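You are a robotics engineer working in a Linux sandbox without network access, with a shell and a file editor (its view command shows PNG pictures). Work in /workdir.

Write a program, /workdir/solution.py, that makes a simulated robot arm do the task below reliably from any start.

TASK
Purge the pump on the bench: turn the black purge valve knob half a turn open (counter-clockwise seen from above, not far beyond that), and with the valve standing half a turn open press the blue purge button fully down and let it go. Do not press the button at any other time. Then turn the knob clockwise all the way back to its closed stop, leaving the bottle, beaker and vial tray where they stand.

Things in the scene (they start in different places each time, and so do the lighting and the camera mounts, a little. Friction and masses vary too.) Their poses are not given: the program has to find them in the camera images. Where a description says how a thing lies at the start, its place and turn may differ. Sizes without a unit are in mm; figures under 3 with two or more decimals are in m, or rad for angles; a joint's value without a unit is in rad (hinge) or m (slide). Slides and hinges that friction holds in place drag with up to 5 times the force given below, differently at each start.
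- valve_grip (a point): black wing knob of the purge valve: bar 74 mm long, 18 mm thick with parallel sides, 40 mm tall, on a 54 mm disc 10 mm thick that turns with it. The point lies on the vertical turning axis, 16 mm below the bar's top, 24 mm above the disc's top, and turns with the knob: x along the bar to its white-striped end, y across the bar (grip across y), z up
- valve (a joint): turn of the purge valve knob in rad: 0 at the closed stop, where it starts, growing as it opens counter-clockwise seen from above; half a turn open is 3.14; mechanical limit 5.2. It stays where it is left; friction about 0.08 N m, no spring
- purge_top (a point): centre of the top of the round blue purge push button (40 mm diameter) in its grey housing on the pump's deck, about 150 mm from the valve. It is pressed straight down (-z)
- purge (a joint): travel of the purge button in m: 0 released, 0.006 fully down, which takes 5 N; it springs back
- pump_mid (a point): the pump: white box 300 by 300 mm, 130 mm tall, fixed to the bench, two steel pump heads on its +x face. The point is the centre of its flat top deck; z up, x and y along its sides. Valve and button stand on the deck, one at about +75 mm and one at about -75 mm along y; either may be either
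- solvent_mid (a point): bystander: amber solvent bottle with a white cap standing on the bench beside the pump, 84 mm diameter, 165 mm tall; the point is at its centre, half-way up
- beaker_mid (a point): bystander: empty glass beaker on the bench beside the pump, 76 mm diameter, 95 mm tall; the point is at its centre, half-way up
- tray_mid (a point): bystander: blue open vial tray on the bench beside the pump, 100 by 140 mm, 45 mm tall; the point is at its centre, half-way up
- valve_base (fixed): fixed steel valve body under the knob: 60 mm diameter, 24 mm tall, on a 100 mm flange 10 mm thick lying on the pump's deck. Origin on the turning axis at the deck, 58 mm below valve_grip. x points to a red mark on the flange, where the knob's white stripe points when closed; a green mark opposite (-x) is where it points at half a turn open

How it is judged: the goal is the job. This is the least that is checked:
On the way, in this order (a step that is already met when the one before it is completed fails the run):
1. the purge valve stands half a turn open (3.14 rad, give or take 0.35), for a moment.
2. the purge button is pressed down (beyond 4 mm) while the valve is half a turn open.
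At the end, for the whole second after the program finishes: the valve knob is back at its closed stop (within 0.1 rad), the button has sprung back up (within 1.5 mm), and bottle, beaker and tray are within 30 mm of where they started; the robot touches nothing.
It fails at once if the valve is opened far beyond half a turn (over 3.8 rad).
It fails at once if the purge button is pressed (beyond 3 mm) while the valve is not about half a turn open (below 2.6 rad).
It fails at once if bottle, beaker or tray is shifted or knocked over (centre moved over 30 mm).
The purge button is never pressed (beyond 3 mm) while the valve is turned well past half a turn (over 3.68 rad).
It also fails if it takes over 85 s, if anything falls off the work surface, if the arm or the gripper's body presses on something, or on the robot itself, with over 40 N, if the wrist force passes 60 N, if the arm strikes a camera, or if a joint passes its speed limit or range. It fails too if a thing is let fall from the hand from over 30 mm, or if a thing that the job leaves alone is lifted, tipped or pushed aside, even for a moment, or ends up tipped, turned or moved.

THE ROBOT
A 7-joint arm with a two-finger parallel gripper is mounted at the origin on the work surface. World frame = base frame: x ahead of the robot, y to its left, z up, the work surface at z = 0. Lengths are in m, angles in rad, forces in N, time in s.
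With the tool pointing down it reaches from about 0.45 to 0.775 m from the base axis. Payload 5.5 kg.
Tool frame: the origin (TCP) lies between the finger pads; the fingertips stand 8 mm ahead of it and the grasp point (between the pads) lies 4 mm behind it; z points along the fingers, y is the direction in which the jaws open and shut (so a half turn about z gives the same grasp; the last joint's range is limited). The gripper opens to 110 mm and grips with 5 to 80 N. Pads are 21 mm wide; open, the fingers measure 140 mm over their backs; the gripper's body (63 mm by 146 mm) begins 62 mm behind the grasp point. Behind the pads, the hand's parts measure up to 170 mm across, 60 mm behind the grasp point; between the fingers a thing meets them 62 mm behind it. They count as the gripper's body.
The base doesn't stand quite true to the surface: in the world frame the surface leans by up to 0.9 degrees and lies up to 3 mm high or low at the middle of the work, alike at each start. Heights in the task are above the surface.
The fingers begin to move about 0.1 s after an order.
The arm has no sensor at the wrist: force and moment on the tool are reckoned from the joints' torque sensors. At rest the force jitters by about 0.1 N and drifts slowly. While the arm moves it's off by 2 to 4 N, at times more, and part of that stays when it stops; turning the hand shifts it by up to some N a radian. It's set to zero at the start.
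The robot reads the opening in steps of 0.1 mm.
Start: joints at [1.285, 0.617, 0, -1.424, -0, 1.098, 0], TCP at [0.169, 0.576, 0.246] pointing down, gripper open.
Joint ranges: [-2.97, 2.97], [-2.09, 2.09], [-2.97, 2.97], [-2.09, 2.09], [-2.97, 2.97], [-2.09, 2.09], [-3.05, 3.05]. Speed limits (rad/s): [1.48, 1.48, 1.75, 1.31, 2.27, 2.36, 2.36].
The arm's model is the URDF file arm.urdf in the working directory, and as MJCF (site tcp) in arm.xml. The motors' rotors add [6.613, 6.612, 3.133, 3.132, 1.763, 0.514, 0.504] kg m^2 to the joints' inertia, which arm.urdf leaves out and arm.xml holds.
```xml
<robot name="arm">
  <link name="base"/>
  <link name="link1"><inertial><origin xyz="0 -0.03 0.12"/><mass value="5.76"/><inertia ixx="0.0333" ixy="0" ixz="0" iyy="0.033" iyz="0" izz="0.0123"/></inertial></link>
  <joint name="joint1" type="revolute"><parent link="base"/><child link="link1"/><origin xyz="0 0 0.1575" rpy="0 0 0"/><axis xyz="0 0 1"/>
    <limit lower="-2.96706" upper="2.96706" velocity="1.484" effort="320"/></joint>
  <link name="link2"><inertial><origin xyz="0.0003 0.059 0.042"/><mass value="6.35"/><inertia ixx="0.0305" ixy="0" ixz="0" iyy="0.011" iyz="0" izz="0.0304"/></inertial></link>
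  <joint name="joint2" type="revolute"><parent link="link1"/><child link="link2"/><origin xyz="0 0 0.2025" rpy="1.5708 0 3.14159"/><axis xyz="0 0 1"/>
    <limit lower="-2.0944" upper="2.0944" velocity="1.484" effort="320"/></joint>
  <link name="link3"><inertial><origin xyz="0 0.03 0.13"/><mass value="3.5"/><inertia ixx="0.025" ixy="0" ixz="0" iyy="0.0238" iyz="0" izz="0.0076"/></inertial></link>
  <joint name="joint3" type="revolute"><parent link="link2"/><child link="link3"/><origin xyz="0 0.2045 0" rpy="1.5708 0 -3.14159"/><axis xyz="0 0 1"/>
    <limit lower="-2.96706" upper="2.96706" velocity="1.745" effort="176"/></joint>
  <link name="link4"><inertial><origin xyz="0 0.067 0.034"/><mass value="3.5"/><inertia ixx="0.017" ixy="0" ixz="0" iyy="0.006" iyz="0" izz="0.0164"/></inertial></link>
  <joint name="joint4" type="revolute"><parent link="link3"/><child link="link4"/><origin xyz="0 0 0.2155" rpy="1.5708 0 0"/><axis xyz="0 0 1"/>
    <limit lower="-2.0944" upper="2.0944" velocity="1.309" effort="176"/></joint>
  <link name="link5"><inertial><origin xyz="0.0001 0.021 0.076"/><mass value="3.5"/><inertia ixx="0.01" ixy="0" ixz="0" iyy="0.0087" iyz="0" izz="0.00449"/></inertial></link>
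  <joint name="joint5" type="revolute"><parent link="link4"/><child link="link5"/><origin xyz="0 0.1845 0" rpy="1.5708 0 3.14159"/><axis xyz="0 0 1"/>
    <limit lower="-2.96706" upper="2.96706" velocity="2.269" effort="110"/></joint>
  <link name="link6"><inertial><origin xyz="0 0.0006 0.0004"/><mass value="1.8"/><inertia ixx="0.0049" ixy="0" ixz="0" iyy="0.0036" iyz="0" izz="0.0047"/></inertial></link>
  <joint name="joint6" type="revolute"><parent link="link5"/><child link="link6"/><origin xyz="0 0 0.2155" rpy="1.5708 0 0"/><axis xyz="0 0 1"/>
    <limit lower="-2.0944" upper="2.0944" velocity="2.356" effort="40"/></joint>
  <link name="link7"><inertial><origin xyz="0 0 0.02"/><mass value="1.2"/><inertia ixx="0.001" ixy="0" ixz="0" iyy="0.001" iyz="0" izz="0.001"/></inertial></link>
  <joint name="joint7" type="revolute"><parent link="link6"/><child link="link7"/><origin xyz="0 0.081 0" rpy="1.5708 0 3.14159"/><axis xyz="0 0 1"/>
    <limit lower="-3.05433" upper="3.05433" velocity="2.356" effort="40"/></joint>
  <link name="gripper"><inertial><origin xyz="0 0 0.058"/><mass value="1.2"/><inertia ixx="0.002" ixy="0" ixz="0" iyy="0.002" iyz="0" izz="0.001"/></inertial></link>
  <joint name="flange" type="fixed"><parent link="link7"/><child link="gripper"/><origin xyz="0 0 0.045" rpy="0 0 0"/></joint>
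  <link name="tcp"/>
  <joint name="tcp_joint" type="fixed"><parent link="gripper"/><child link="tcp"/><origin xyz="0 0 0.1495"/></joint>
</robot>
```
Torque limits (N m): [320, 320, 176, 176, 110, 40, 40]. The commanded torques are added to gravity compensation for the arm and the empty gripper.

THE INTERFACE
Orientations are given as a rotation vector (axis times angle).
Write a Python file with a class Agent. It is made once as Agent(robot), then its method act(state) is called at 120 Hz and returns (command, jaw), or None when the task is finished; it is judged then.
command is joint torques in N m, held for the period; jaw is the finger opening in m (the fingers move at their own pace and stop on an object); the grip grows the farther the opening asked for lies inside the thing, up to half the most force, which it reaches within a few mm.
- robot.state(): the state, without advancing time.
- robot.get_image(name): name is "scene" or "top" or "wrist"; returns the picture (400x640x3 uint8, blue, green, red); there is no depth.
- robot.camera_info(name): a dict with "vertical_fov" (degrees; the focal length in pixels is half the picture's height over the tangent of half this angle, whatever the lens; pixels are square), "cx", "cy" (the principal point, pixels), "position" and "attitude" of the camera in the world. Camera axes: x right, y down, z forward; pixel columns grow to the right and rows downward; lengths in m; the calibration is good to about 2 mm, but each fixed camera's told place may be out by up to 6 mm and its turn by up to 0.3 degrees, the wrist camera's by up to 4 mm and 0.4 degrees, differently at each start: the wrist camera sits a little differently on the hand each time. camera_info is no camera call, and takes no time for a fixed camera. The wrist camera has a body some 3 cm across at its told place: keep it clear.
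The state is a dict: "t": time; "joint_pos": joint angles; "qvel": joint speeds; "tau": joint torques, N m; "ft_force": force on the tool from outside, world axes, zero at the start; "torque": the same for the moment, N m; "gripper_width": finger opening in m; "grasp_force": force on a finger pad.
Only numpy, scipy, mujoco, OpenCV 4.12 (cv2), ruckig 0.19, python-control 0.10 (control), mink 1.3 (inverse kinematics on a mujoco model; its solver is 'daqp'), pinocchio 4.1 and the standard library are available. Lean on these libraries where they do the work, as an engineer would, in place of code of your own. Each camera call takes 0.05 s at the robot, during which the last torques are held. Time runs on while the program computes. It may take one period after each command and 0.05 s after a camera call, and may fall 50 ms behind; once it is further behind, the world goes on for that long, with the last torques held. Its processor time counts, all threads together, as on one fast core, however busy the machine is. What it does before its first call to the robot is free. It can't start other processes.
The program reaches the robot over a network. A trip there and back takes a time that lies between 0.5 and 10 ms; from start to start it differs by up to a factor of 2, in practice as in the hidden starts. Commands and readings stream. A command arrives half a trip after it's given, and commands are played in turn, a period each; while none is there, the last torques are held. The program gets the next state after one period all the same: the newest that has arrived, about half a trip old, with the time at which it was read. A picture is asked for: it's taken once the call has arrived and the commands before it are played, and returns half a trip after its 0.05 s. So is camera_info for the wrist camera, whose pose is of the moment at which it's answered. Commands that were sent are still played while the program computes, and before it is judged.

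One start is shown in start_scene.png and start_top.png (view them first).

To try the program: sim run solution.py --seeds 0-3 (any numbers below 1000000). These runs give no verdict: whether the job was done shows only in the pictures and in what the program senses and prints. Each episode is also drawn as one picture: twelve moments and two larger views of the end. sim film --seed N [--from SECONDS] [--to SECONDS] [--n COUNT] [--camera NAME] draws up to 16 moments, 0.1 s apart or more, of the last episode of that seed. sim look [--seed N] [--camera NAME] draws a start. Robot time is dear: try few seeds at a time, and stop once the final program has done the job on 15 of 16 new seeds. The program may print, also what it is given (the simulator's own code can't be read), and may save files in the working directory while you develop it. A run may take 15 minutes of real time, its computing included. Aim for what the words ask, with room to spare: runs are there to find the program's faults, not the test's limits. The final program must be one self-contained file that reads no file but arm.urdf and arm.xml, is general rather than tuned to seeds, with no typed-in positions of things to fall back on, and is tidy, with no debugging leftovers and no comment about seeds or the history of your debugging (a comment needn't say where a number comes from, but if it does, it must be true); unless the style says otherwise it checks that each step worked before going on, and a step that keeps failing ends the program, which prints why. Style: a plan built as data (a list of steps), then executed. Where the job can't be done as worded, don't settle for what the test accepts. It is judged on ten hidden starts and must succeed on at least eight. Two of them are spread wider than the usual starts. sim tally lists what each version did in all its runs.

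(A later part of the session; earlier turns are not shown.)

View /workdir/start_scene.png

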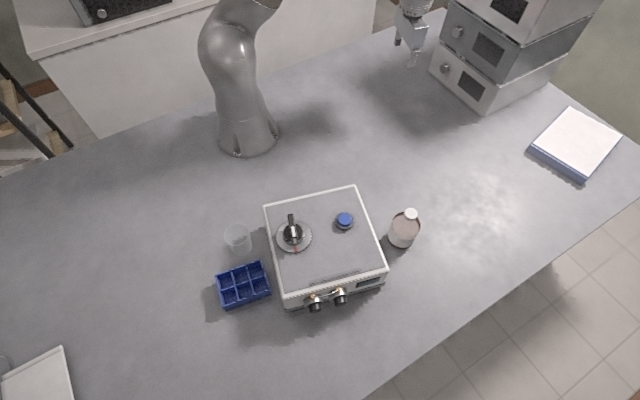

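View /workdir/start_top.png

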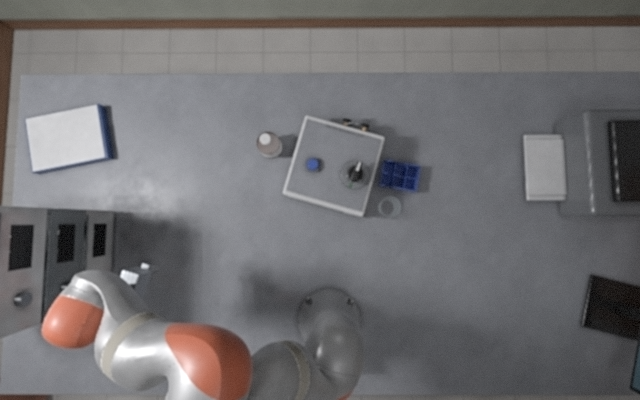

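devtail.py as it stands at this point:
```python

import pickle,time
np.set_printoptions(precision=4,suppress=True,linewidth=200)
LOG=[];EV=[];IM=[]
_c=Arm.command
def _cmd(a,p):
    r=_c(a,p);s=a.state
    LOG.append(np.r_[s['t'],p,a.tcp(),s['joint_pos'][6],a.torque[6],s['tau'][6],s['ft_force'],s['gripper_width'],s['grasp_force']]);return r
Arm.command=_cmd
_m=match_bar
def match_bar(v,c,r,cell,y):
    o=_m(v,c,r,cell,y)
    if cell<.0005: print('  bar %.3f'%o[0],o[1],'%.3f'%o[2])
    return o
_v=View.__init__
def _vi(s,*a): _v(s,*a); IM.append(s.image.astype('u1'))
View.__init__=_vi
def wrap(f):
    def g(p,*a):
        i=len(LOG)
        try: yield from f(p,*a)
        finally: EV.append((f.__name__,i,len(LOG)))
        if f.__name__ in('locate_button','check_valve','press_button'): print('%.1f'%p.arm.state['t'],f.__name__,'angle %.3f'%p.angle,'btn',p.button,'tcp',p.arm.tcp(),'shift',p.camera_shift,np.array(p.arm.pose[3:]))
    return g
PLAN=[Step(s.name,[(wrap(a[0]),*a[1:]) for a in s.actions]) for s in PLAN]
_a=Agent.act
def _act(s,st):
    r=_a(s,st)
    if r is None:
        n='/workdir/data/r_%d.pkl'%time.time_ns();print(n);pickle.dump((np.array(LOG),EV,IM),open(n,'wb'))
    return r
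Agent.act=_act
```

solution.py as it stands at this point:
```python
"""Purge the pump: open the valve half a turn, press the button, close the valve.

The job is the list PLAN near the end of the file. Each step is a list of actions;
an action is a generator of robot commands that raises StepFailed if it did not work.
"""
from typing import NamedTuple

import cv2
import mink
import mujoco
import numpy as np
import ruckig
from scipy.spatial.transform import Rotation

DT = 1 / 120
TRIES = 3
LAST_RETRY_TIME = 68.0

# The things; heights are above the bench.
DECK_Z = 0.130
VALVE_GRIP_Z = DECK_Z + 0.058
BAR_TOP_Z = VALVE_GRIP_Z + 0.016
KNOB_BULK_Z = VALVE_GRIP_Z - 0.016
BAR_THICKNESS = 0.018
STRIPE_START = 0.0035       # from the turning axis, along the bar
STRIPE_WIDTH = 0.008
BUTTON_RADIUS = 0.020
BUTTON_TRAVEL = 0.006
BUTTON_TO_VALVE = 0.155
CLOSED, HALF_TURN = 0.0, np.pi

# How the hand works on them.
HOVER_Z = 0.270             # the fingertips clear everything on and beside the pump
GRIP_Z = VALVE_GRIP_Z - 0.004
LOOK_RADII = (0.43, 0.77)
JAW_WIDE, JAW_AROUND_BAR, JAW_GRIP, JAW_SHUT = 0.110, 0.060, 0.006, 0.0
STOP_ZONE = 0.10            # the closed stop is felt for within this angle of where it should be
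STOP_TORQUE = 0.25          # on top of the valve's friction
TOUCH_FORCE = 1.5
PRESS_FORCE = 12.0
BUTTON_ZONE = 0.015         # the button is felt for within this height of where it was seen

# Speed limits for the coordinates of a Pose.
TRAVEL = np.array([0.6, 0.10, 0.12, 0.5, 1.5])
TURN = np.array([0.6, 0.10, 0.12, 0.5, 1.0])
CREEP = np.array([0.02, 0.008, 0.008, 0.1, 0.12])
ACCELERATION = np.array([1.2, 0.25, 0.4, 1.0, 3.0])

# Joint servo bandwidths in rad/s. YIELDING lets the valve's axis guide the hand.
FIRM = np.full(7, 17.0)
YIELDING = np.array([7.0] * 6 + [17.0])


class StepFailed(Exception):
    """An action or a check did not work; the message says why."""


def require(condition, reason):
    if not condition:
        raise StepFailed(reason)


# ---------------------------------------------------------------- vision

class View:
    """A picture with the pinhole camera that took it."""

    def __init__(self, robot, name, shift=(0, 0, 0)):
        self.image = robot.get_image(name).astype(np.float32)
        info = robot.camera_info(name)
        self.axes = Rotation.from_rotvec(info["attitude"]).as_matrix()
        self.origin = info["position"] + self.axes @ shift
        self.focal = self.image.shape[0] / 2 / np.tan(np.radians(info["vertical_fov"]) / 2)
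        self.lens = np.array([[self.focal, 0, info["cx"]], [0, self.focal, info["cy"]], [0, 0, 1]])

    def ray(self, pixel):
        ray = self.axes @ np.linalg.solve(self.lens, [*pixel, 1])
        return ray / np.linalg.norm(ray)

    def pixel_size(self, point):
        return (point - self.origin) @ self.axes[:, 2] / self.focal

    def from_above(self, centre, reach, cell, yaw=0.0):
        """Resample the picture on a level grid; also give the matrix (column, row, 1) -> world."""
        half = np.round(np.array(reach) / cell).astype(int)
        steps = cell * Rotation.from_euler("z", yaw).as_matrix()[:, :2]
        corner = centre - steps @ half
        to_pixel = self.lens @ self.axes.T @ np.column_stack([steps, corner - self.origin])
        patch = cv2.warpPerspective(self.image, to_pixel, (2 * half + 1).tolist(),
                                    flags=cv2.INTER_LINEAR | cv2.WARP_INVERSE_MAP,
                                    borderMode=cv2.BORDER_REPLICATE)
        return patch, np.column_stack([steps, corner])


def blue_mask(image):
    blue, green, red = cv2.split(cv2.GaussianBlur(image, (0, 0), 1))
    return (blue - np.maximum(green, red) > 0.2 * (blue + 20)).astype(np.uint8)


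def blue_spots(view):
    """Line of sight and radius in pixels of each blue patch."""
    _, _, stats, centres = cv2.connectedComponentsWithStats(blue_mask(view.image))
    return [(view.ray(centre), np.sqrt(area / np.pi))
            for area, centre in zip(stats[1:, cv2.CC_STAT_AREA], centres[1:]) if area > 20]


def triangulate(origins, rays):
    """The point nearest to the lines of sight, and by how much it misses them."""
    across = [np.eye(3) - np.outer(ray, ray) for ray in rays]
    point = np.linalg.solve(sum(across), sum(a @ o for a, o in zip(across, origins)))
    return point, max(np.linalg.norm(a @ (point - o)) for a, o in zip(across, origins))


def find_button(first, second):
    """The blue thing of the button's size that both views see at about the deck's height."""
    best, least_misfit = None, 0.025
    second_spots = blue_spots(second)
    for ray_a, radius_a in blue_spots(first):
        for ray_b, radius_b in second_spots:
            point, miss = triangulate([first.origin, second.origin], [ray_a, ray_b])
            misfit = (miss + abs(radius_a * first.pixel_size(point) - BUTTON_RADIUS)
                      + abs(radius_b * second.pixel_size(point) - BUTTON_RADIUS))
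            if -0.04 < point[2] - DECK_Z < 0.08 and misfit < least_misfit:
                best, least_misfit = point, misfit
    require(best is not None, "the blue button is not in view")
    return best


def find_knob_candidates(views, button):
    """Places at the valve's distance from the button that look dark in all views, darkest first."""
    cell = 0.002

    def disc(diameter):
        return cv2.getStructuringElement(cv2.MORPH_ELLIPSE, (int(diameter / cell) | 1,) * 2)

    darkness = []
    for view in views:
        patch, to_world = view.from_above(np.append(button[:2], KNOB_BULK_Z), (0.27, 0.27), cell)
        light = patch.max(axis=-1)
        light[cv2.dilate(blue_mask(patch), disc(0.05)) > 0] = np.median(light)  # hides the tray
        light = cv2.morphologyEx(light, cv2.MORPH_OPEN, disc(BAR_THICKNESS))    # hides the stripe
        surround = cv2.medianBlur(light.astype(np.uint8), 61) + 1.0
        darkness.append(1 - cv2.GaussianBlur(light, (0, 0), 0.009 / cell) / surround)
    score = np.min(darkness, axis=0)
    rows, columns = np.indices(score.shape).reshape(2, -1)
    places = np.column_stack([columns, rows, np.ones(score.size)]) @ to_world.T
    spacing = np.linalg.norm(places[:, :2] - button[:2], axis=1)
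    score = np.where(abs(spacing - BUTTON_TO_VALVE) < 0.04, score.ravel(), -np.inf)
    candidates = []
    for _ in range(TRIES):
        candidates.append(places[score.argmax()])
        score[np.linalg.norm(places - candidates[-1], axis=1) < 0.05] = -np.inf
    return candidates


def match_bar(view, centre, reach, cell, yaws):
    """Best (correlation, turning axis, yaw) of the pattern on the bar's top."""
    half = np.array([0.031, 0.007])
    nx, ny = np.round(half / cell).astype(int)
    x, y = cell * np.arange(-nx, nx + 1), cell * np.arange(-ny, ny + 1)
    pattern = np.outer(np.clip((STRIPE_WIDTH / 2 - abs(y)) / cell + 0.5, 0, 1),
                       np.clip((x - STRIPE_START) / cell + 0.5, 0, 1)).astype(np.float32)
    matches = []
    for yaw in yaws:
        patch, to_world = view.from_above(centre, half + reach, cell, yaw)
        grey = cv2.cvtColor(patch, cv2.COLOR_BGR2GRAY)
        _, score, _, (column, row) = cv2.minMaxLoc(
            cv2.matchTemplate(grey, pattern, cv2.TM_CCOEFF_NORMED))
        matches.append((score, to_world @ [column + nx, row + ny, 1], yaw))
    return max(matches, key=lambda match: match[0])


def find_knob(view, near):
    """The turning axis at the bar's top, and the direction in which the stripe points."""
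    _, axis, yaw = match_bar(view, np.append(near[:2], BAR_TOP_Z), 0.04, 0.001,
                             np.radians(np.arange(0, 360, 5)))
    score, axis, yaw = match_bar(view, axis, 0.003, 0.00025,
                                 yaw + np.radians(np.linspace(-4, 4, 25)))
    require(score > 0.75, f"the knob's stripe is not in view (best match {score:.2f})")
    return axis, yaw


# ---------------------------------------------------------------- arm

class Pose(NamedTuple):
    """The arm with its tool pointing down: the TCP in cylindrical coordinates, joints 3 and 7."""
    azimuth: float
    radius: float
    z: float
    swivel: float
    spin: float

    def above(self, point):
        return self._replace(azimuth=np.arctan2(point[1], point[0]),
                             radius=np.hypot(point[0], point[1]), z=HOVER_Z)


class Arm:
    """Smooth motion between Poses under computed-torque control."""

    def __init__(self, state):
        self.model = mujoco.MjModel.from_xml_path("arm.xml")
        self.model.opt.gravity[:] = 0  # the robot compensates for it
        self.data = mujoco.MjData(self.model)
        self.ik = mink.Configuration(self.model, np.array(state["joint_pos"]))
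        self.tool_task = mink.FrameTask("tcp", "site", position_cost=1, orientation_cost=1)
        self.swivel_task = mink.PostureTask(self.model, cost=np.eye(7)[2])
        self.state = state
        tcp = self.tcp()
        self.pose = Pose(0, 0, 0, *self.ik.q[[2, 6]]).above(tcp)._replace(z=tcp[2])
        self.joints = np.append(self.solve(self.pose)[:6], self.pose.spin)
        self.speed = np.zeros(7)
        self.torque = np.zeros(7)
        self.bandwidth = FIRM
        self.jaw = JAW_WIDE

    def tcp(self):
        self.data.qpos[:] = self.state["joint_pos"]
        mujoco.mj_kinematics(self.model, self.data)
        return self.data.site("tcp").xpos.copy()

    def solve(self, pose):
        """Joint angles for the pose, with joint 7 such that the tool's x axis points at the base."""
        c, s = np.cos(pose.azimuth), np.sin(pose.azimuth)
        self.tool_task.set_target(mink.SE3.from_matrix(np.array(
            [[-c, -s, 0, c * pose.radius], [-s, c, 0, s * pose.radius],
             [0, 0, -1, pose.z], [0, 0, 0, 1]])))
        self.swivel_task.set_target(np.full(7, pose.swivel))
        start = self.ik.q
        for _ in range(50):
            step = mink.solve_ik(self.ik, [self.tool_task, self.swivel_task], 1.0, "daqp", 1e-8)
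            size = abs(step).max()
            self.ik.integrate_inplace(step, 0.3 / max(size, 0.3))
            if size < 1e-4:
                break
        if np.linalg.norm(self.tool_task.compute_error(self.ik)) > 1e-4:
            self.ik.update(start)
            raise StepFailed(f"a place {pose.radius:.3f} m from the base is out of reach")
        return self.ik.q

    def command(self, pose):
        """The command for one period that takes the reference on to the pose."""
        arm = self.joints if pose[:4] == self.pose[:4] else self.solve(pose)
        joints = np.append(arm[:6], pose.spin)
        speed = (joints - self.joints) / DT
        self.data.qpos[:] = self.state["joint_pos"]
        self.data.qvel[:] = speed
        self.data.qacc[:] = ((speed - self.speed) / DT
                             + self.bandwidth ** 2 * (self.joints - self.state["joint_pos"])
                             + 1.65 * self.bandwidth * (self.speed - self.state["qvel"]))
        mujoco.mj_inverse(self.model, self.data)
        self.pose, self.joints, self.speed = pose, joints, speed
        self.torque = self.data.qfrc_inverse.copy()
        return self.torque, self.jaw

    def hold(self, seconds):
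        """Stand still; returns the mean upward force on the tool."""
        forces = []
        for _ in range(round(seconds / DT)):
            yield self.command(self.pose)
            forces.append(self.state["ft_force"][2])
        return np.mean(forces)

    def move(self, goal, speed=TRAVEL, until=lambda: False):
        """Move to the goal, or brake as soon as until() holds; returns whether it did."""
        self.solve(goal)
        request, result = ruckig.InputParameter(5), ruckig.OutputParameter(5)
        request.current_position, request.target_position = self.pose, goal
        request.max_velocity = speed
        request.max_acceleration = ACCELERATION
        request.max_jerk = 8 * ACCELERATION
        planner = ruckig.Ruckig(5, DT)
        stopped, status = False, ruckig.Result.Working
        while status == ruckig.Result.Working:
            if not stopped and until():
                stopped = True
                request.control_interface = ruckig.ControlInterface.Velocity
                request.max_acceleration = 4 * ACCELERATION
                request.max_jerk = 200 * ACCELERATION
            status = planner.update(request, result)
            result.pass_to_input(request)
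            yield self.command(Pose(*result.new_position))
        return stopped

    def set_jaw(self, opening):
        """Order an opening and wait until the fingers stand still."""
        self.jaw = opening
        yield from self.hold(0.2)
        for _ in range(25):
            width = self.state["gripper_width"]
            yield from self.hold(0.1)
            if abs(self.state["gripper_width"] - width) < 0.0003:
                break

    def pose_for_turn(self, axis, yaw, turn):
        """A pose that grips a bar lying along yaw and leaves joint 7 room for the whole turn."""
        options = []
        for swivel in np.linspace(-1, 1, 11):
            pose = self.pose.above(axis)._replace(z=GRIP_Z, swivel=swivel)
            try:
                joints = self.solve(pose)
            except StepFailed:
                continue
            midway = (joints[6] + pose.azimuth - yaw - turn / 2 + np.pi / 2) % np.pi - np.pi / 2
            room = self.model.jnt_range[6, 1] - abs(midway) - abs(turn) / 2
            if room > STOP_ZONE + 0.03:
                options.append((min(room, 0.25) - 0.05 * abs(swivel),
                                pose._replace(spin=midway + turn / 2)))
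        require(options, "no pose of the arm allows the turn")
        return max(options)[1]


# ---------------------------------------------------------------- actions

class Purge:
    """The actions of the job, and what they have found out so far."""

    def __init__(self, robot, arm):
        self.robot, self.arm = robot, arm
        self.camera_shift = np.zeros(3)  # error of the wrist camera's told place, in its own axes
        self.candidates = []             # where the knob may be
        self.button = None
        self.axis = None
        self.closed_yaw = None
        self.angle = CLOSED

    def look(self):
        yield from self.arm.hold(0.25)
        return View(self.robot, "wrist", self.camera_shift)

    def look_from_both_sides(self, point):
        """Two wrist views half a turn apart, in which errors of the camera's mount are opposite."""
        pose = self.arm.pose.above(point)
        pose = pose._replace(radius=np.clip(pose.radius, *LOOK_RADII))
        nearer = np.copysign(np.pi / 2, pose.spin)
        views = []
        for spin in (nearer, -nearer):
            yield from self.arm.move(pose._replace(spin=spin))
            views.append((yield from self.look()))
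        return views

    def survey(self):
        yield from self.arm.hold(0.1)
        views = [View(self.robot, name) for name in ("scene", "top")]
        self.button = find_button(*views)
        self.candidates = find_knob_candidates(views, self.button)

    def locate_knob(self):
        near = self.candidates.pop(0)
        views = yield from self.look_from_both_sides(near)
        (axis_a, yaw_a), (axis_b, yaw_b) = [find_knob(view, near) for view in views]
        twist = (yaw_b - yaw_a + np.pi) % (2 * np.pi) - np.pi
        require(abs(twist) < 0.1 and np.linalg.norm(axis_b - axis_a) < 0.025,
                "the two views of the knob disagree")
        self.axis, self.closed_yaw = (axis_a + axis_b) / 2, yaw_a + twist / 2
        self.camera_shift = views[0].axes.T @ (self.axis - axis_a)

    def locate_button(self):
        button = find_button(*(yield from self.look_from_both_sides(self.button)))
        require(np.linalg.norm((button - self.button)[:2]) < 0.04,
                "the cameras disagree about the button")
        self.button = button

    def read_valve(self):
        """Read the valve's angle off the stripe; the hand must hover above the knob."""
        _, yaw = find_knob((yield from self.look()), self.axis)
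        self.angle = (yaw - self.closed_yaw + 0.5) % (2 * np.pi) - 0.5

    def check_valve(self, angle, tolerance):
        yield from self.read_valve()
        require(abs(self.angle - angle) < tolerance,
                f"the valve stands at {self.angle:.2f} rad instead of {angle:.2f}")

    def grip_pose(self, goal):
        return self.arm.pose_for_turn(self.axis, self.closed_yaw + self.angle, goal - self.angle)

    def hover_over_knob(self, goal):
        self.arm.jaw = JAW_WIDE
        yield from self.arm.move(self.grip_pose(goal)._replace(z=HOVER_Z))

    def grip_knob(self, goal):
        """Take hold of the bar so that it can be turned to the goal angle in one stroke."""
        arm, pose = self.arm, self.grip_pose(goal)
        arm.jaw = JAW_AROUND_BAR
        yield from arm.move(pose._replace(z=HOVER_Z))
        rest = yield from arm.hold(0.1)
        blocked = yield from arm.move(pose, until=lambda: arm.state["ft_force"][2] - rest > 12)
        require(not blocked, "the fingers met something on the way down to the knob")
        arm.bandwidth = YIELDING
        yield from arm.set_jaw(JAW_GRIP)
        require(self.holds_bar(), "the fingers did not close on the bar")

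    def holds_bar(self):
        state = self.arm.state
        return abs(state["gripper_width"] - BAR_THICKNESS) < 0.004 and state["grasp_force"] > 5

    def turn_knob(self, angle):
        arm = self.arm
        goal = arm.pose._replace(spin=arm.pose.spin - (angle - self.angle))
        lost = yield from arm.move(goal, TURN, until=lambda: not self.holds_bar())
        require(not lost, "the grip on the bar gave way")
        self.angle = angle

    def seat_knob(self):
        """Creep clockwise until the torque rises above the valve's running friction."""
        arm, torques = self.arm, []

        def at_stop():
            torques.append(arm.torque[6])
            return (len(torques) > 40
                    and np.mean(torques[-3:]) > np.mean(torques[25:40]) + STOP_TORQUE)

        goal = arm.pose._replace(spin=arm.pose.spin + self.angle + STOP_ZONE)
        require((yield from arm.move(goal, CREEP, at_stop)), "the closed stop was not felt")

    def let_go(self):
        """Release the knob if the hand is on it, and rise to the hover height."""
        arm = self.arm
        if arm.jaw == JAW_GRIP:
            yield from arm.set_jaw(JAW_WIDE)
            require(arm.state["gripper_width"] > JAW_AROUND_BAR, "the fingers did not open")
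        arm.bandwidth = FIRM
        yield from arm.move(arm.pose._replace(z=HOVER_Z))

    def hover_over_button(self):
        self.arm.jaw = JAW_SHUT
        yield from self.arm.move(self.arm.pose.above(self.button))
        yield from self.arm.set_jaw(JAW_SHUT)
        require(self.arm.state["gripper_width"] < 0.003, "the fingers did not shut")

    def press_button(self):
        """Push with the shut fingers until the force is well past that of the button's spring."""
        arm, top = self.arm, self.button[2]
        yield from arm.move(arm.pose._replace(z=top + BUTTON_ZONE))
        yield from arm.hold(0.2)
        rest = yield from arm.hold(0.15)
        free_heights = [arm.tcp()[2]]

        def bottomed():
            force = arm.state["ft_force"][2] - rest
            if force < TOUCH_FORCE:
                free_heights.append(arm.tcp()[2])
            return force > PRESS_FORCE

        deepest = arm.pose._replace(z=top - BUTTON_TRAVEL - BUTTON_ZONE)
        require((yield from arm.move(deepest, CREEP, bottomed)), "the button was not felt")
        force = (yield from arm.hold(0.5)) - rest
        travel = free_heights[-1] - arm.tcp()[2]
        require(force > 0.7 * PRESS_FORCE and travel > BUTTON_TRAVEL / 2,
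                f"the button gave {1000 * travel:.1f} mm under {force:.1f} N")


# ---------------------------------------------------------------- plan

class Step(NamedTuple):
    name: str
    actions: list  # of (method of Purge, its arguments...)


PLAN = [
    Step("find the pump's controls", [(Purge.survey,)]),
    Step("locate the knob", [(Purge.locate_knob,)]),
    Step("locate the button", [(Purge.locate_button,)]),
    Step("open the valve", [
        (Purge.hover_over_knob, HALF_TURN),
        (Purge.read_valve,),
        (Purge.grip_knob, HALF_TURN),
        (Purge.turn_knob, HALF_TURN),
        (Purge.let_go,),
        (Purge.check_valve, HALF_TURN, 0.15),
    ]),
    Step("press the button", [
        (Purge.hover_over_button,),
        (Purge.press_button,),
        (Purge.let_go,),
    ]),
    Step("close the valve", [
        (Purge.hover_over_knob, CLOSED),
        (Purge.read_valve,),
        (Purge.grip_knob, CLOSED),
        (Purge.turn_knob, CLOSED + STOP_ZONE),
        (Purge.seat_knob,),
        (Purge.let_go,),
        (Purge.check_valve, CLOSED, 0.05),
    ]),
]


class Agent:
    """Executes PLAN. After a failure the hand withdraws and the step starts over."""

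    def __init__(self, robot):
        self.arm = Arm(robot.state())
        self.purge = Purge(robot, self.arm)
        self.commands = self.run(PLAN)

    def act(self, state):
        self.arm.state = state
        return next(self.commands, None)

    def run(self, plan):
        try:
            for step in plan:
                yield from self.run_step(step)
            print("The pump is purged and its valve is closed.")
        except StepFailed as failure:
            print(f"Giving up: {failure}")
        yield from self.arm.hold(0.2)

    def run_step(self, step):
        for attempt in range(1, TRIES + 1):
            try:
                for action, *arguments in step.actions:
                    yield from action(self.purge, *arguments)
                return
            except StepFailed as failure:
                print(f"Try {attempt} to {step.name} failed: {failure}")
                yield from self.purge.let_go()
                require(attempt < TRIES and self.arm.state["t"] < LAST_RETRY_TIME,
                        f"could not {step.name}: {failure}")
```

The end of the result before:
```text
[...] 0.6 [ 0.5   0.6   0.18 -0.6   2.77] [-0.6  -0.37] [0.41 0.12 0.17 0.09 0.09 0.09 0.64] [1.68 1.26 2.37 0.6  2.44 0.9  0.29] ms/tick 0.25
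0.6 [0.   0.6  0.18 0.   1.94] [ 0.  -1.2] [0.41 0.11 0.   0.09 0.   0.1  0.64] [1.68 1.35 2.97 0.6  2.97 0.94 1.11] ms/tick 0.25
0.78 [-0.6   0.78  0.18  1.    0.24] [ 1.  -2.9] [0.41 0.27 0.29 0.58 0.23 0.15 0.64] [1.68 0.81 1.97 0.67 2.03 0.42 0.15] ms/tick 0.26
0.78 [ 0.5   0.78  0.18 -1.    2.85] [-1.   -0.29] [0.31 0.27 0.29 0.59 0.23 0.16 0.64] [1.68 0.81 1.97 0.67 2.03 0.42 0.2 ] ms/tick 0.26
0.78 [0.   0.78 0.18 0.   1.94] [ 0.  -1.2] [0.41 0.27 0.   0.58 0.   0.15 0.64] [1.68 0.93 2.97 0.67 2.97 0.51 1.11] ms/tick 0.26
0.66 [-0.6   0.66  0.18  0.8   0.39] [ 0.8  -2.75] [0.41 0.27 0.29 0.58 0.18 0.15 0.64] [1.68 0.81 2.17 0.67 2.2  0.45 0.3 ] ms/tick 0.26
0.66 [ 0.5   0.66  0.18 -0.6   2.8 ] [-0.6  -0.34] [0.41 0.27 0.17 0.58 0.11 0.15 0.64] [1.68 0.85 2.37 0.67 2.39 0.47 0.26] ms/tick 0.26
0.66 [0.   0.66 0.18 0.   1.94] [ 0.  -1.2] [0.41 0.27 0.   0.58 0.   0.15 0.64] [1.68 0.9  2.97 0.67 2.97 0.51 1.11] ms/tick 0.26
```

```bash
cd /workdir; cat solution.py devtail.py > dev.py; sim run dev.py --seeds 0-1
```

```text
seed 0: ran (36.81 s, 0.2 s of it while the program computed)
  peaks (forces smoothed over 0.04 s; joint_speed as a share of its limit): {'wrist_N': 14.71, 'joint_speed': 0.63}
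  printed:
      bar 0.880 [ 0.6758 -0.0673  0.204 ] 0.343
      bar 0.951 [ 0.6756 -0.0758  0.204 ] 0.285
    10.9 locate_button angle 0.000 btn [0.7037 0.0765 0.1467] tcp [0.7036 0.0732 0.27  ] shift [-0.0004 -0.0041 -0.0013] [0.     1.5708]
      bar 0.946 [ 0.676  -0.0715  0.204 ] 0.303
      bar 0.943 [ 0.6722 -0.0723  0.204 ] 3.450
    20.3 check_valve angle 3.136 btn [0.7037 0.0765 0.1467] tcp [ 0.6757 -0.0715  0.27  ] shift [-0.0004 -0.0041 -0.0013] [ 0.     -0.4196]
    Try 1 to press the button failed: the button gave 1.4 mm under 9.4 N
    Try 2 to press the button failed: the button gave 1.1 mm under 9.1 N
    Try 3 to press the button failed: the button gave 2.1 mm under 8.9 N
    Giving up: could not press the button: the button gave 2.1 mm under 8.9 N
    /workdir/data/r_1799187932909885858.pkl
seed 1: ran (39.84 s, 0.2 s of it while the program computed)
  peaks (forces smoothed over 0.04 s; joint_speed as a share of its limit): {'wrist_N': 11.75, 'joint_speed': 0.63}
  printed:
      bar 0.978 [ 0.5426 -0.0717  0.204 ] 0.355
      bar 0.978 [ 0.5503 -0.0659  0.204 ] 0.372
    11.3 locate_button angle 0.000 btn [0.4584 0.059  0.1462] tcp [0.4511 0.0652 0.27  ] shift [ 0.0035 -0.0032 -0.001 ] [ 0.     -1.5708]
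      bar 0.962 [ 0.5464 -0.0686  0.204 ] 0.355
      bar 0.969 [ 0.5439 -0.0698  0.204 ] 3.502
    22.7 check_valve angle 3.139 btn [0.4584 0.059  0.1462] tcp [ 0.5464 -0.0688  0.27  ] shift [ 0.0035 -0.0032 -0.001 ] [-0.     -0.4889]
    Try 1 to press the button failed: the button gave 2.6 mm under 5.8 N
    Try 2 to press the button failed: the button gave 2.7 mm under 5.7 N
    Try 3 to press the button failed: the button gave 3.7 mm under 5.6 N
    Giving up: could not press the button: the button gave 3.7 mm under 5.6 N
    /workdir/data/r_1799187933726353372.pkl
seed 0 drawn, picture: /workdir/pics/film_24_0.png
seed 1 drawn, picture: /workdir/pics/film_24_1.png
2 run
```

```bash
cd /workdir; cat > plot.py <<'E'
import pickle,glob,sys,numpy as np,matplotlib;matplotlib.use('Agg');import matplotlib.pyplot as P
n=int(sys.argv[1]);F=sorted(glob.glob('data/r_*'))[-n:]
_,A=P.subplots(n,5,figsize=(20,3.5*n),squeeze=False)
for f,a in zip(F,A):
    L,E,I=pickle.load(open(f,'rb'))
    first=True
    for k,(nm,i,j) in enumerate(E):
        if nm=='press_button' and first:
            first=False;l=L[i+150:j+60];a[0].plot(l[:,0],l[:,12:15]);b=a[0].twinx();b.plot(l[:,0],l[:,[3,8]]*1e3,'k',lw=.5);a[1].plot(l[:,8]*1e3,l[:,14],'.-');a[1].grid()
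        if nm=='turn_knob':
            l=L[i-100:j+150];a[2].plot(l[:,10]);a[3].plot(l[:,12:15]-l[0,12:15]);print(L[i:j,15].max(),L[i:j,16].mean())
        if nm=='seat_knob':
            l=L[i:j+60];a[4].plot(l[:,10]);a[4].plot(l[:,9]-l[0,9]);a[4].plot(np.minimum(l[:,15]-.018,.004)*100);a[4].grid()
P.tight_layout();P.savefig('m.png',dpi=90)
E
python3 plot.py 2; sim film --seed 1 --from 24 --to 30 --n 6
```

View /workdir/m.png

View /workdir/pics/film_24_1.png

```text
0.017967 39.87095474372811
0.017854 40.008690832397356
picture: /workdir/pics/part_0_1.png
```

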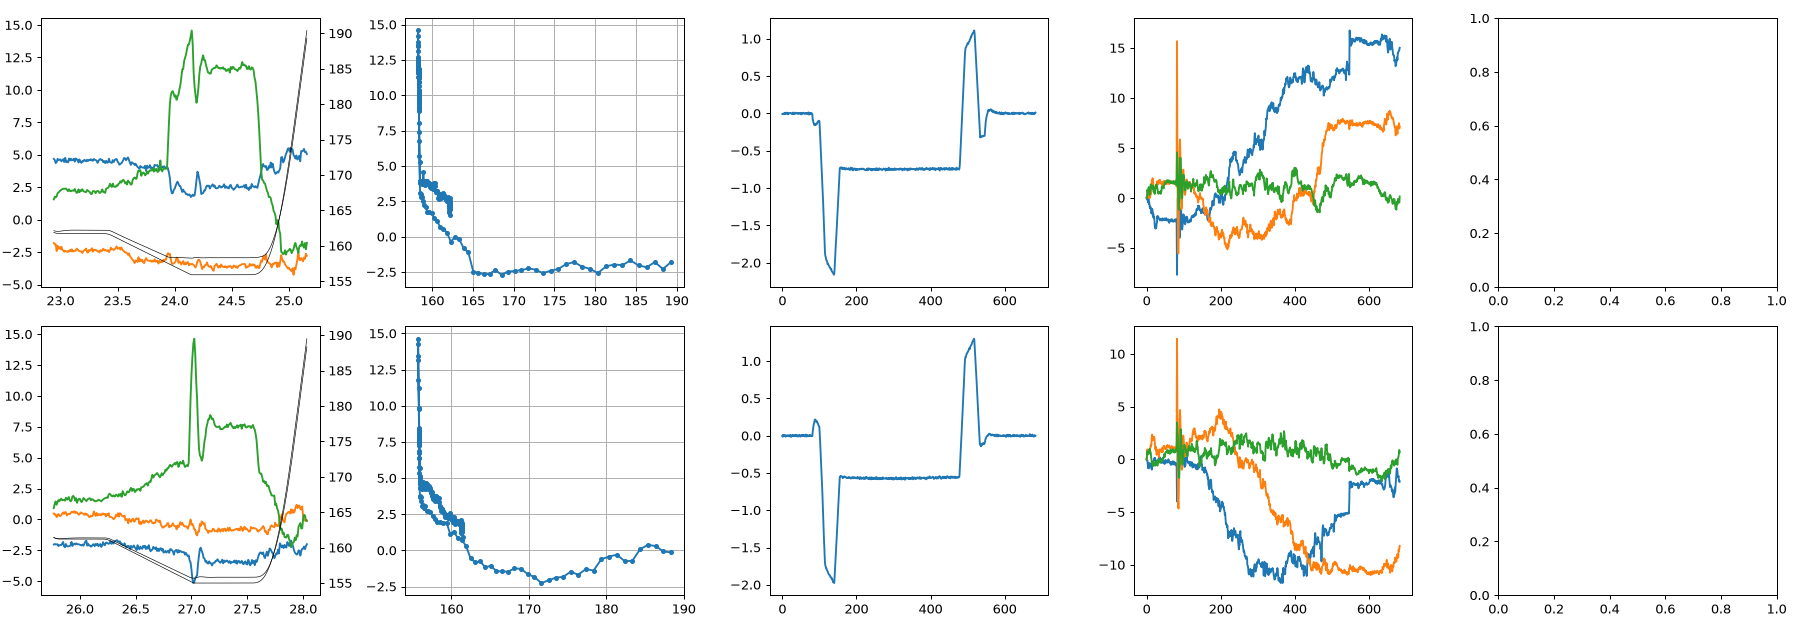

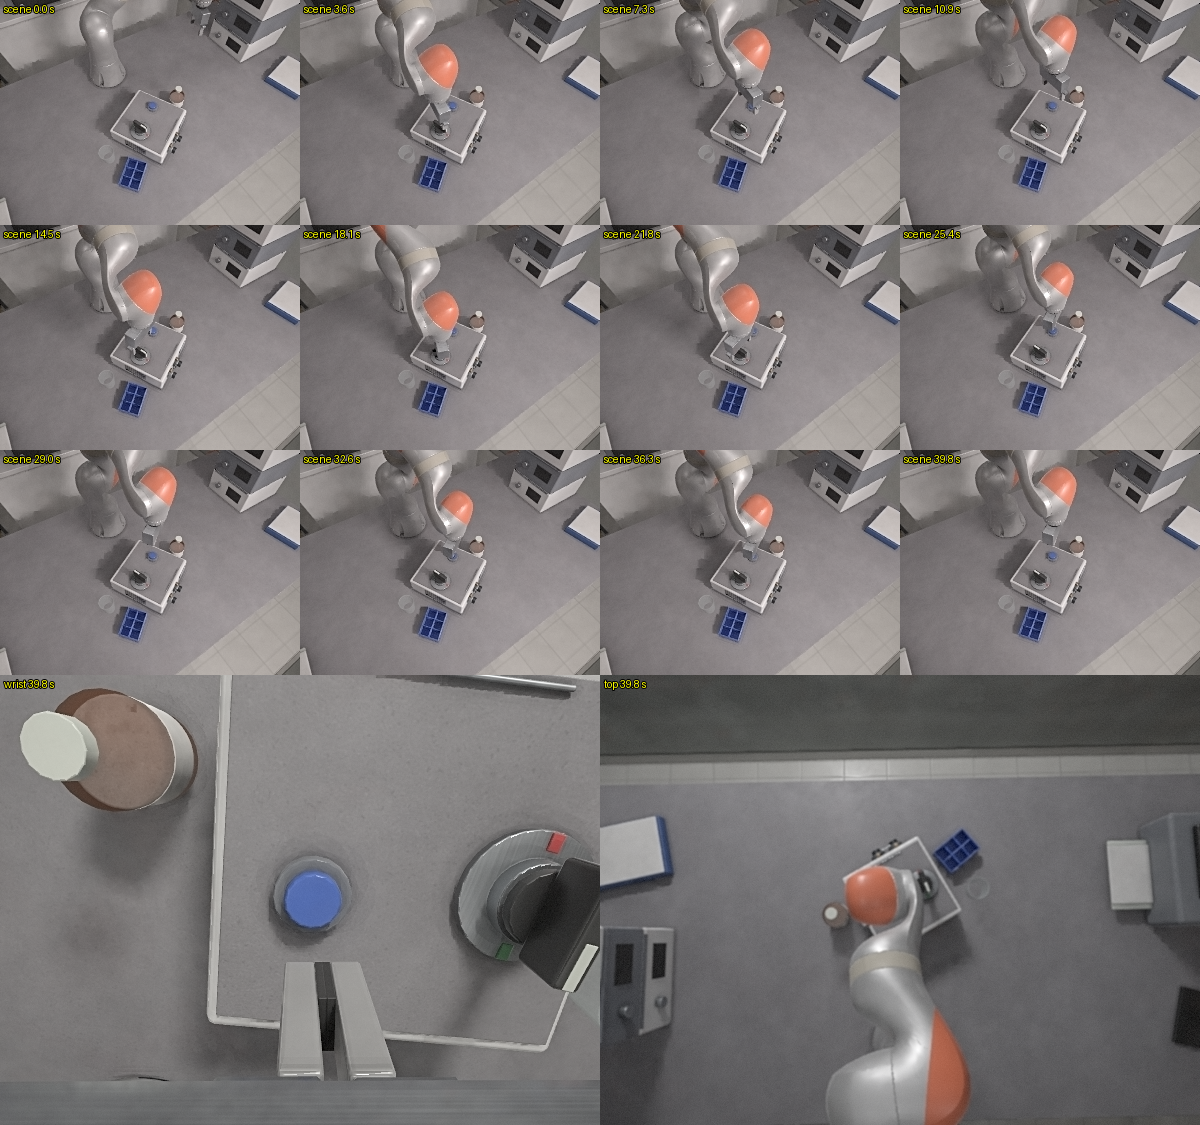

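```bash
cd /workdir; python3 -c "
import pickle,glob,cv2,numpy as np
L,E,I=pickle.load(open(sorted(glob.glob('data/r_*'))[0],'rb'))
cv2.imwrite('m.png',np.hstack([cv2.resize(I[k][80:320,220:460],None,fx=2,fy=2) for k in (2,3,6,7)]))"
```

View /workdir/m.png

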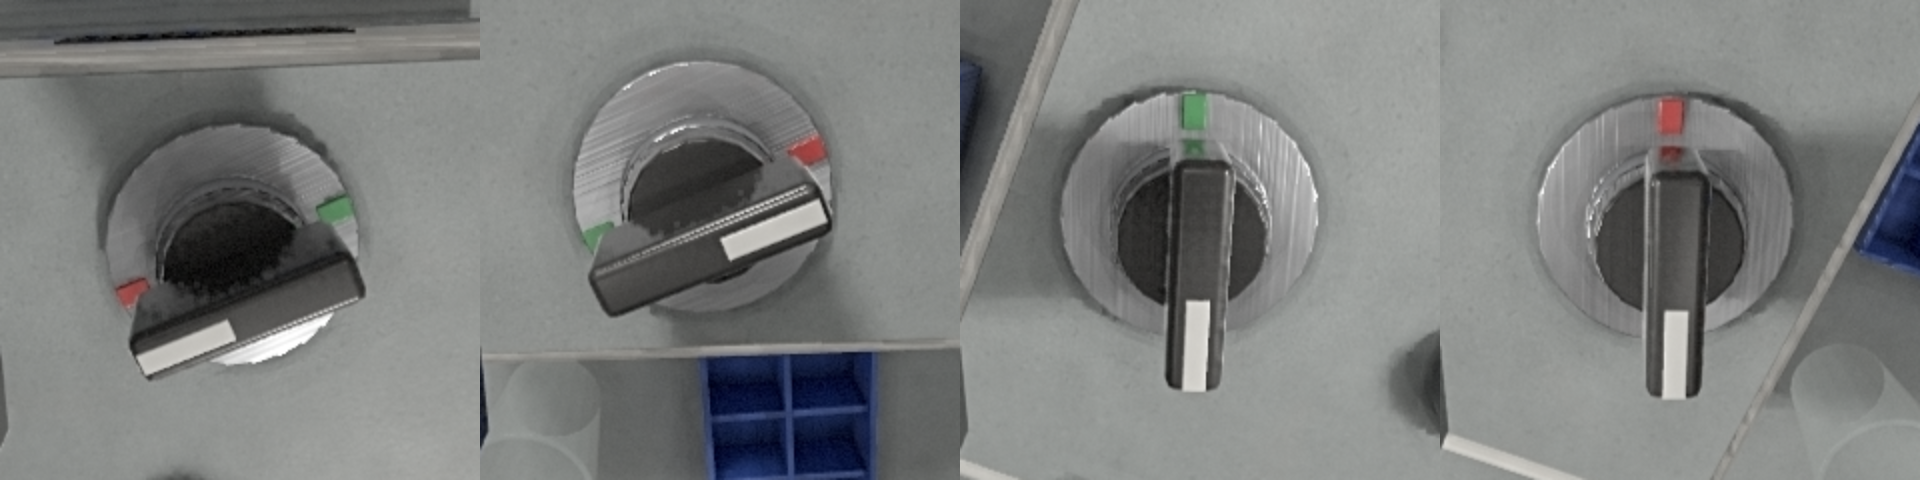

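```bash
cd /workdir; python3 - <<'E'
s=open('solution.py').read()
def R(a,b):
    global s
    assert s.count(a)==1,a
    s=s.replace(a,b)
R("STRIPE_START = 0.0035       # from the turning axis, along the bar","STRIPE_START = 0.005        # from the turning axis, along the bar")
R("BUTTON_ZONE = 0.015 ","BUTTON_ZONE = 0.022 ")
R("GRIP_Z = VALVE_GRIP_Z - 0.004\n","GRIP_Z = VALVE_GRIP_Z - 0.004\nFINGERTIP = 0.008           # ahead of the TCP\n")
R("TOUCH_FORCE = 1.5","TOUCH_FORCE = 1.0")
i=s.index("def match_bar");j=s.index("# ---------------------------------------------------------------- arm")
s=s[:i]+'''def match_bar(view, near, yaws, reach, cell, span):
    """Best (correlation, turning axis, yaw) for the pattern on a span of the bar's top."""
    half = np.array([(span[1] - span[0]) / 2, STRIPE_WIDTH / 2 + 0.002])
    middle = np.mean(span)
    nx, ny = np.round(half / cell).astype(int)
    x, y = middle + cell * np.arange(-nx, nx + 1), cell * np.arange(-ny, ny + 1)
    pattern = np.outer(np.clip((STRIPE_WIDTH / 2 - abs(y)) / cell + 0.5, 0, 1),
                       np.clip((x - STRIPE_START) / cell + 0.5, 0, 1)).astype(np.float32)
    matches = []
    for yaw in yaws:
        offset = middle * np.array([np.cos(yaw), np.sin(yaw), 0])
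        patch, to_world = view.from_above(near + offset, half + reach, cell, yaw)
        grey = cv2.cvtColor(patch, cv2.COLOR_BGR2GRAY)
        _, score, _, (column, row) = cv2.minMaxLoc(
            cv2.matchTemplate(grey, pattern, cv2.TM_CCOEFF_NORMED))
        matches.append((score, to_world @ [column + nx, row + ny, 1] - offset, yaw))
    return max(matches, key=lambda match: match[0])


def find_knob(view, near):
    """The turning axis and the stripe's direction: roughly by the whole bar, finely by the stripe."""
    bar, axis, yaw = match_bar(view, np.append(near[:2], BAR_TOP_Z), np.radians(range(0, 360, 4)),
                               reach=0.04, cell=0.001, span=(-0.031, 0.031))
    stripe, axis, yaw = match_bar(view, axis, yaw + np.radians(np.linspace(-7, 7, 43)),
                                  reach=0.003, cell=0.00025, span=(0.0, 0.032))
    require(bar > 0.7 and stripe > 0.8,
            f"the knob is not in view (the bar matches by {bar:.2f}, the stripe by {stripe:.2f})")
    return axis, yaw


'''+s[j:]
R('''    def solve(self, pose):''','''    def downward_effort(self):
        """The downward force at the TCP that the last commanded torques amount to."""
        jacobian = np.zeros((6, 7))
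        mujoco.mj_jacSite(self.model, self.data, jacobian[:3], jacobian[3:],
                          self.model.site("tcp").id)
        return -np.linalg.lstsq(jacobian.T, self.torque, rcond=None)[0][2]

    def solve(self, pose):''')
i=s.index("    def press_button");j=s.index("# ---------------------------------------------------------------- plan")
s=s[:i]+'''    def press_button(self):
        """Push with the shut fingers until the force stays well past that of the button's spring."""
        arm, touch = self.arm, self.button[2] + FINGERTIP
        yield from arm.move(arm.pose._replace(z=touch + BUTTON_ZONE))
        yield from arm.hold(0.2)
        rest = yield from arm.hold(0.15)
        forces, efforts, free_heights = [], [], []

        def bottomed():
            forces.append(arm.state["ft_force"][2] - rest)
            efforts.append(arm.downward_effort())
            if rise_while_creeping(efforts) < TOUCH_FORCE:
                free_heights.append(arm.tcp()[2])
            return min(forces[-12:]) > PRESS_FORCE

        deepest = arm.pose._replace(z=touch - BUTTON_ZONE)
        require((yield from arm.move(deepest, CREEP, bottomed)), "the button was not felt")
        force = (yield from arm.hold(0.5)) - rest
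        travel = free_heights[-1] - arm.tcp()[2]
        report = f"the button gave {1000 * travel:.1f} mm under {force:.1f} N"
        require(force > 0.7 * PRESS_FORCE and travel > BUTTON_TRAVEL / 2, report)
        print(f"Checked: {report}")


'''+s[j:]
R('''            return (len(torques) > 40
                    and np.mean(torques[-3:]) > np.mean(torques[25:40]) + STOP_TORQUE)
''','''            return rise_while_creeping(torques) > STOP_TORQUE
''')
R('''class Purge:''','''def rise_while_creeping(efforts):
    """How far the latest of a creep's efforts, one per period, lie above its settled start."""
    return np.mean(efforts[-5:]) - np.mean(efforts[30:50]) if len(efforts) > 50 else 0.0


class Purge:''')
R('''instead of {angle:.2f}")
''','''instead of {angle:.2f}")
        print(f"Checked: the valve stands at {self.angle:.2f} rad")
''')
open('solution.py','w').write(s)
s=open('devtail.py').read()
R('''def match_bar(v,c,r,cell,y):
    o=_m(v,c,r,cell,y)
    if cell<.0005: print('  bar %.3f'%o[0],o[1],'%.3f'%o[2])''','''def match_bar(*a,**k):
    o=_m(*a,**k)
    if k['cell']<.0005: print('%.3f'%o[0],o[1][:2],'%.3f'%o[2])
    else: print('  bar %.3f %.3f'%(o[0],o[2]),end=' | ')''')
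R("IM.append(s.image.astype('u1'))","IM.append(dict(s.__dict__,image=s.image.astype('u1')))")
open('devtail.py','w').write(s)
E
cat solution.py devtail.py > dev.py; sim run dev.py --seeds 0-2; python3 plot.py 3
```

View /workdir/m.png

```text
seed 0: ran (38.93 s, 0.33 s of it while the program computed)
  peaks (forces smoothed over 0.04 s; joint_speed as a share of its limit): {'wrist_N': 14.84, 'joint_speed': 0.63}
  printed:
      bar 0.903 0.349 | 0.933 [ 0.6741 -0.0668] 0.297
      bar 0.974 0.279 | 0.978 [ 0.6739 -0.076 ] 0.279
    10.9 locate_button angle 0.000 btn [0.7037 0.0765 0.1458] tcp [0.7036 0.0732 0.27  ] shift [-0.0005 -0.0043 -0.0014] [0.     1.5708]
      bar 0.950 0.279 | 0.951 [ 0.6742 -0.0719] 0.291
      bar 0.953 3.421 | 0.952 [ 0.6742 -0.0719] 3.415
    Checked: the valve stands at 3.13 rad
    20.2 check_valve angle 3.127 btn [0.7037 0.0765 0.1458] tcp [ 0.674  -0.0714  0.27  ] shift [-0.0005 -0.0043 -0.0014] [ 0.     -0.3935]
    Checked: the button gave 5.9 mm under 13.8 N
    26.2 press_button angle 3.127 btn [0.7037 0.0765 0.1458] tcp [0.7038 0.0766 0.1583] shift [-0.0005 -0.0043 -0.0014] [ 0.     -0.3935]
      bar 0.953 3.421 | 0.955 [ 0.6742 -0.0719] 3.415
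      bar 0.951 0.279 | 0.956 [ 0.6742 -0.0719] 0.291
    Checked: the valve stands at 0.00 rad
    37.3 check_valve angle 0.003 btn [0.7037 0.0765 0.1458] tcp [ 0.674  -0.0714  0.27  ] shift [-0.0005 -0.0043 -0.0014] [0.     2.7693]
    The pump is purged and its valve is closed.
    /workdir/data/r_1799188001167763970.pkl
seed 1: ran (42.43 s, 0.34 s of it while the program computed)
  peaks (forces smoothed over 0.04 s; joint_speed as a share of its limit): {'wrist_N': 16.31, 'joint_speed': 0.63}
  printed:
      bar 0.979 0.349 | 0.972 [ 0.5412 -0.0722] 0.355
      bar 0.977 0.349 | 0.970 [ 0.5489 -0.0665] 0.372
    11.3 locate_button angle 0.000 btn [0.4584 0.059  0.1462] tcp [0.4511 0.0652 0.27  ] shift [ 0.0035 -0.0032 -0.001 ] [ 0.     -1.5708]
      bar 0.968 0.349 | 0.954 [ 0.5447 -0.0692] 0.355
      bar 0.971 3.491 | 0.959 [ 0.5453 -0.0693] 3.502
    Checked: the valve stands at 3.14 rad
    22.7 check_valve angle 3.139 btn [0.4584 0.059  0.1462] tcp [ 0.545  -0.0693  0.27  ] shift [ 0.0035 -0.0032 -0.001 ] [-0.     -0.4902]
    Checked: the button gave 5.8 mm under 12.2 N
    29.4 press_button angle 3.139 btn [0.4584 0.059  0.1462] tcp [0.4586 0.0591 0.1557] shift [ 0.0035 -0.0032 -0.001 ] [-0.     -0.4902]
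      bar 0.971 3.491 | 0.959 [ 0.5453 -0.0693] 3.502
      bar 0.970 0.349 | 0.956 [ 0.5448 -0.0694] 0.372
    Checked: the valve stands at 0.01 rad
    40.8 check_valve angle 0.009 btn [0.4584 0.059  0.1462] tcp [ 0.545  -0.0694  0.27  ] shift [ 0.0035 -0.0032 -0.001 ] [-0.      2.6637]
    The pump is purged and its valve is closed.
    /workdir/data/r_1799188002193950574.pkl
seed 2: ran (41.03 s, 0.36 s of it while the program computed)
  peaks (forces smoothed over 0.04 s; joint_speed as a share of its limit): {'wrist_N': 16.67, 'joint_speed': 0.63}
  printed:
      bar 0.932 4.887 | 0.951 [ 0.5495 -0.1781] 4.864
      bar 0.960 4.887 | 0.954 [ 0.547  -0.1854] 4.875
    11.7 locate_button angle 0.000 btn [ 0.6611 -0.0792  0.1472] tcp [ 0.6636 -0.0789  0.27  ] shift [ 0.0001 -0.0037 -0.0012] [0.     1.5708]
      bar 0.940 4.887 | 0.946 [ 0.5483 -0.182 ] 4.864
      bar 0.945 1.745 | 0.937 [ 0.5483 -0.1822] 1.710
    Checked: the valve stands at 3.12 rad
    21.1 check_valve angle 3.124 btn [ 0.6611 -0.0792  0.1472] tcp [ 0.5482 -0.1817  0.27  ] shift [ 0.0001 -0.0037 -0.0012] [ 0.    -2.048]
    Checked: the button gave 6.0 mm under 13.1 N
    27.9 press_button angle 3.124 btn [ 0.6611 -0.0792  0.1472] tcp [ 0.6612 -0.0791  0.1562] shift [ 0.0001 -0.0037 -0.0012] [ 0.    -2.048]
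      bar 0.950 1.745 | 0.935 [ 0.5483 -0.1822] 1.710
      bar 0.940 4.887 | 0.950 [ 0.548 -0.182] 4.875
    Checked: the valve stands at 0.01 rad
    39.4 check_valve angle 0.006 btn [ 0.6611 -0.0792  0.1472] tcp [ 0.5482 -0.1817  0.27  ] shift [ 0.0001 -0.0037 -0.0012] [0.     1.1098]
    The pump is purged and its valve is closed.
    /workdir/data/r_1799188002650401211.pkl
seed 0 drawn, picture: /workdir/pics/film_27_0.png
seed 1 drawn, picture: /workdir/pics/film_27_1.png
seed 2 drawn, picture: /workdir/pics/film_27_2.png
3 run
0.017854 39.98068369511101
0.017854 40.01585507023022
0.017854 39.98721815886036
0.017967 39.969069212675095
0.017967 39.907136694388356
0.017967 39.96413404719111
```

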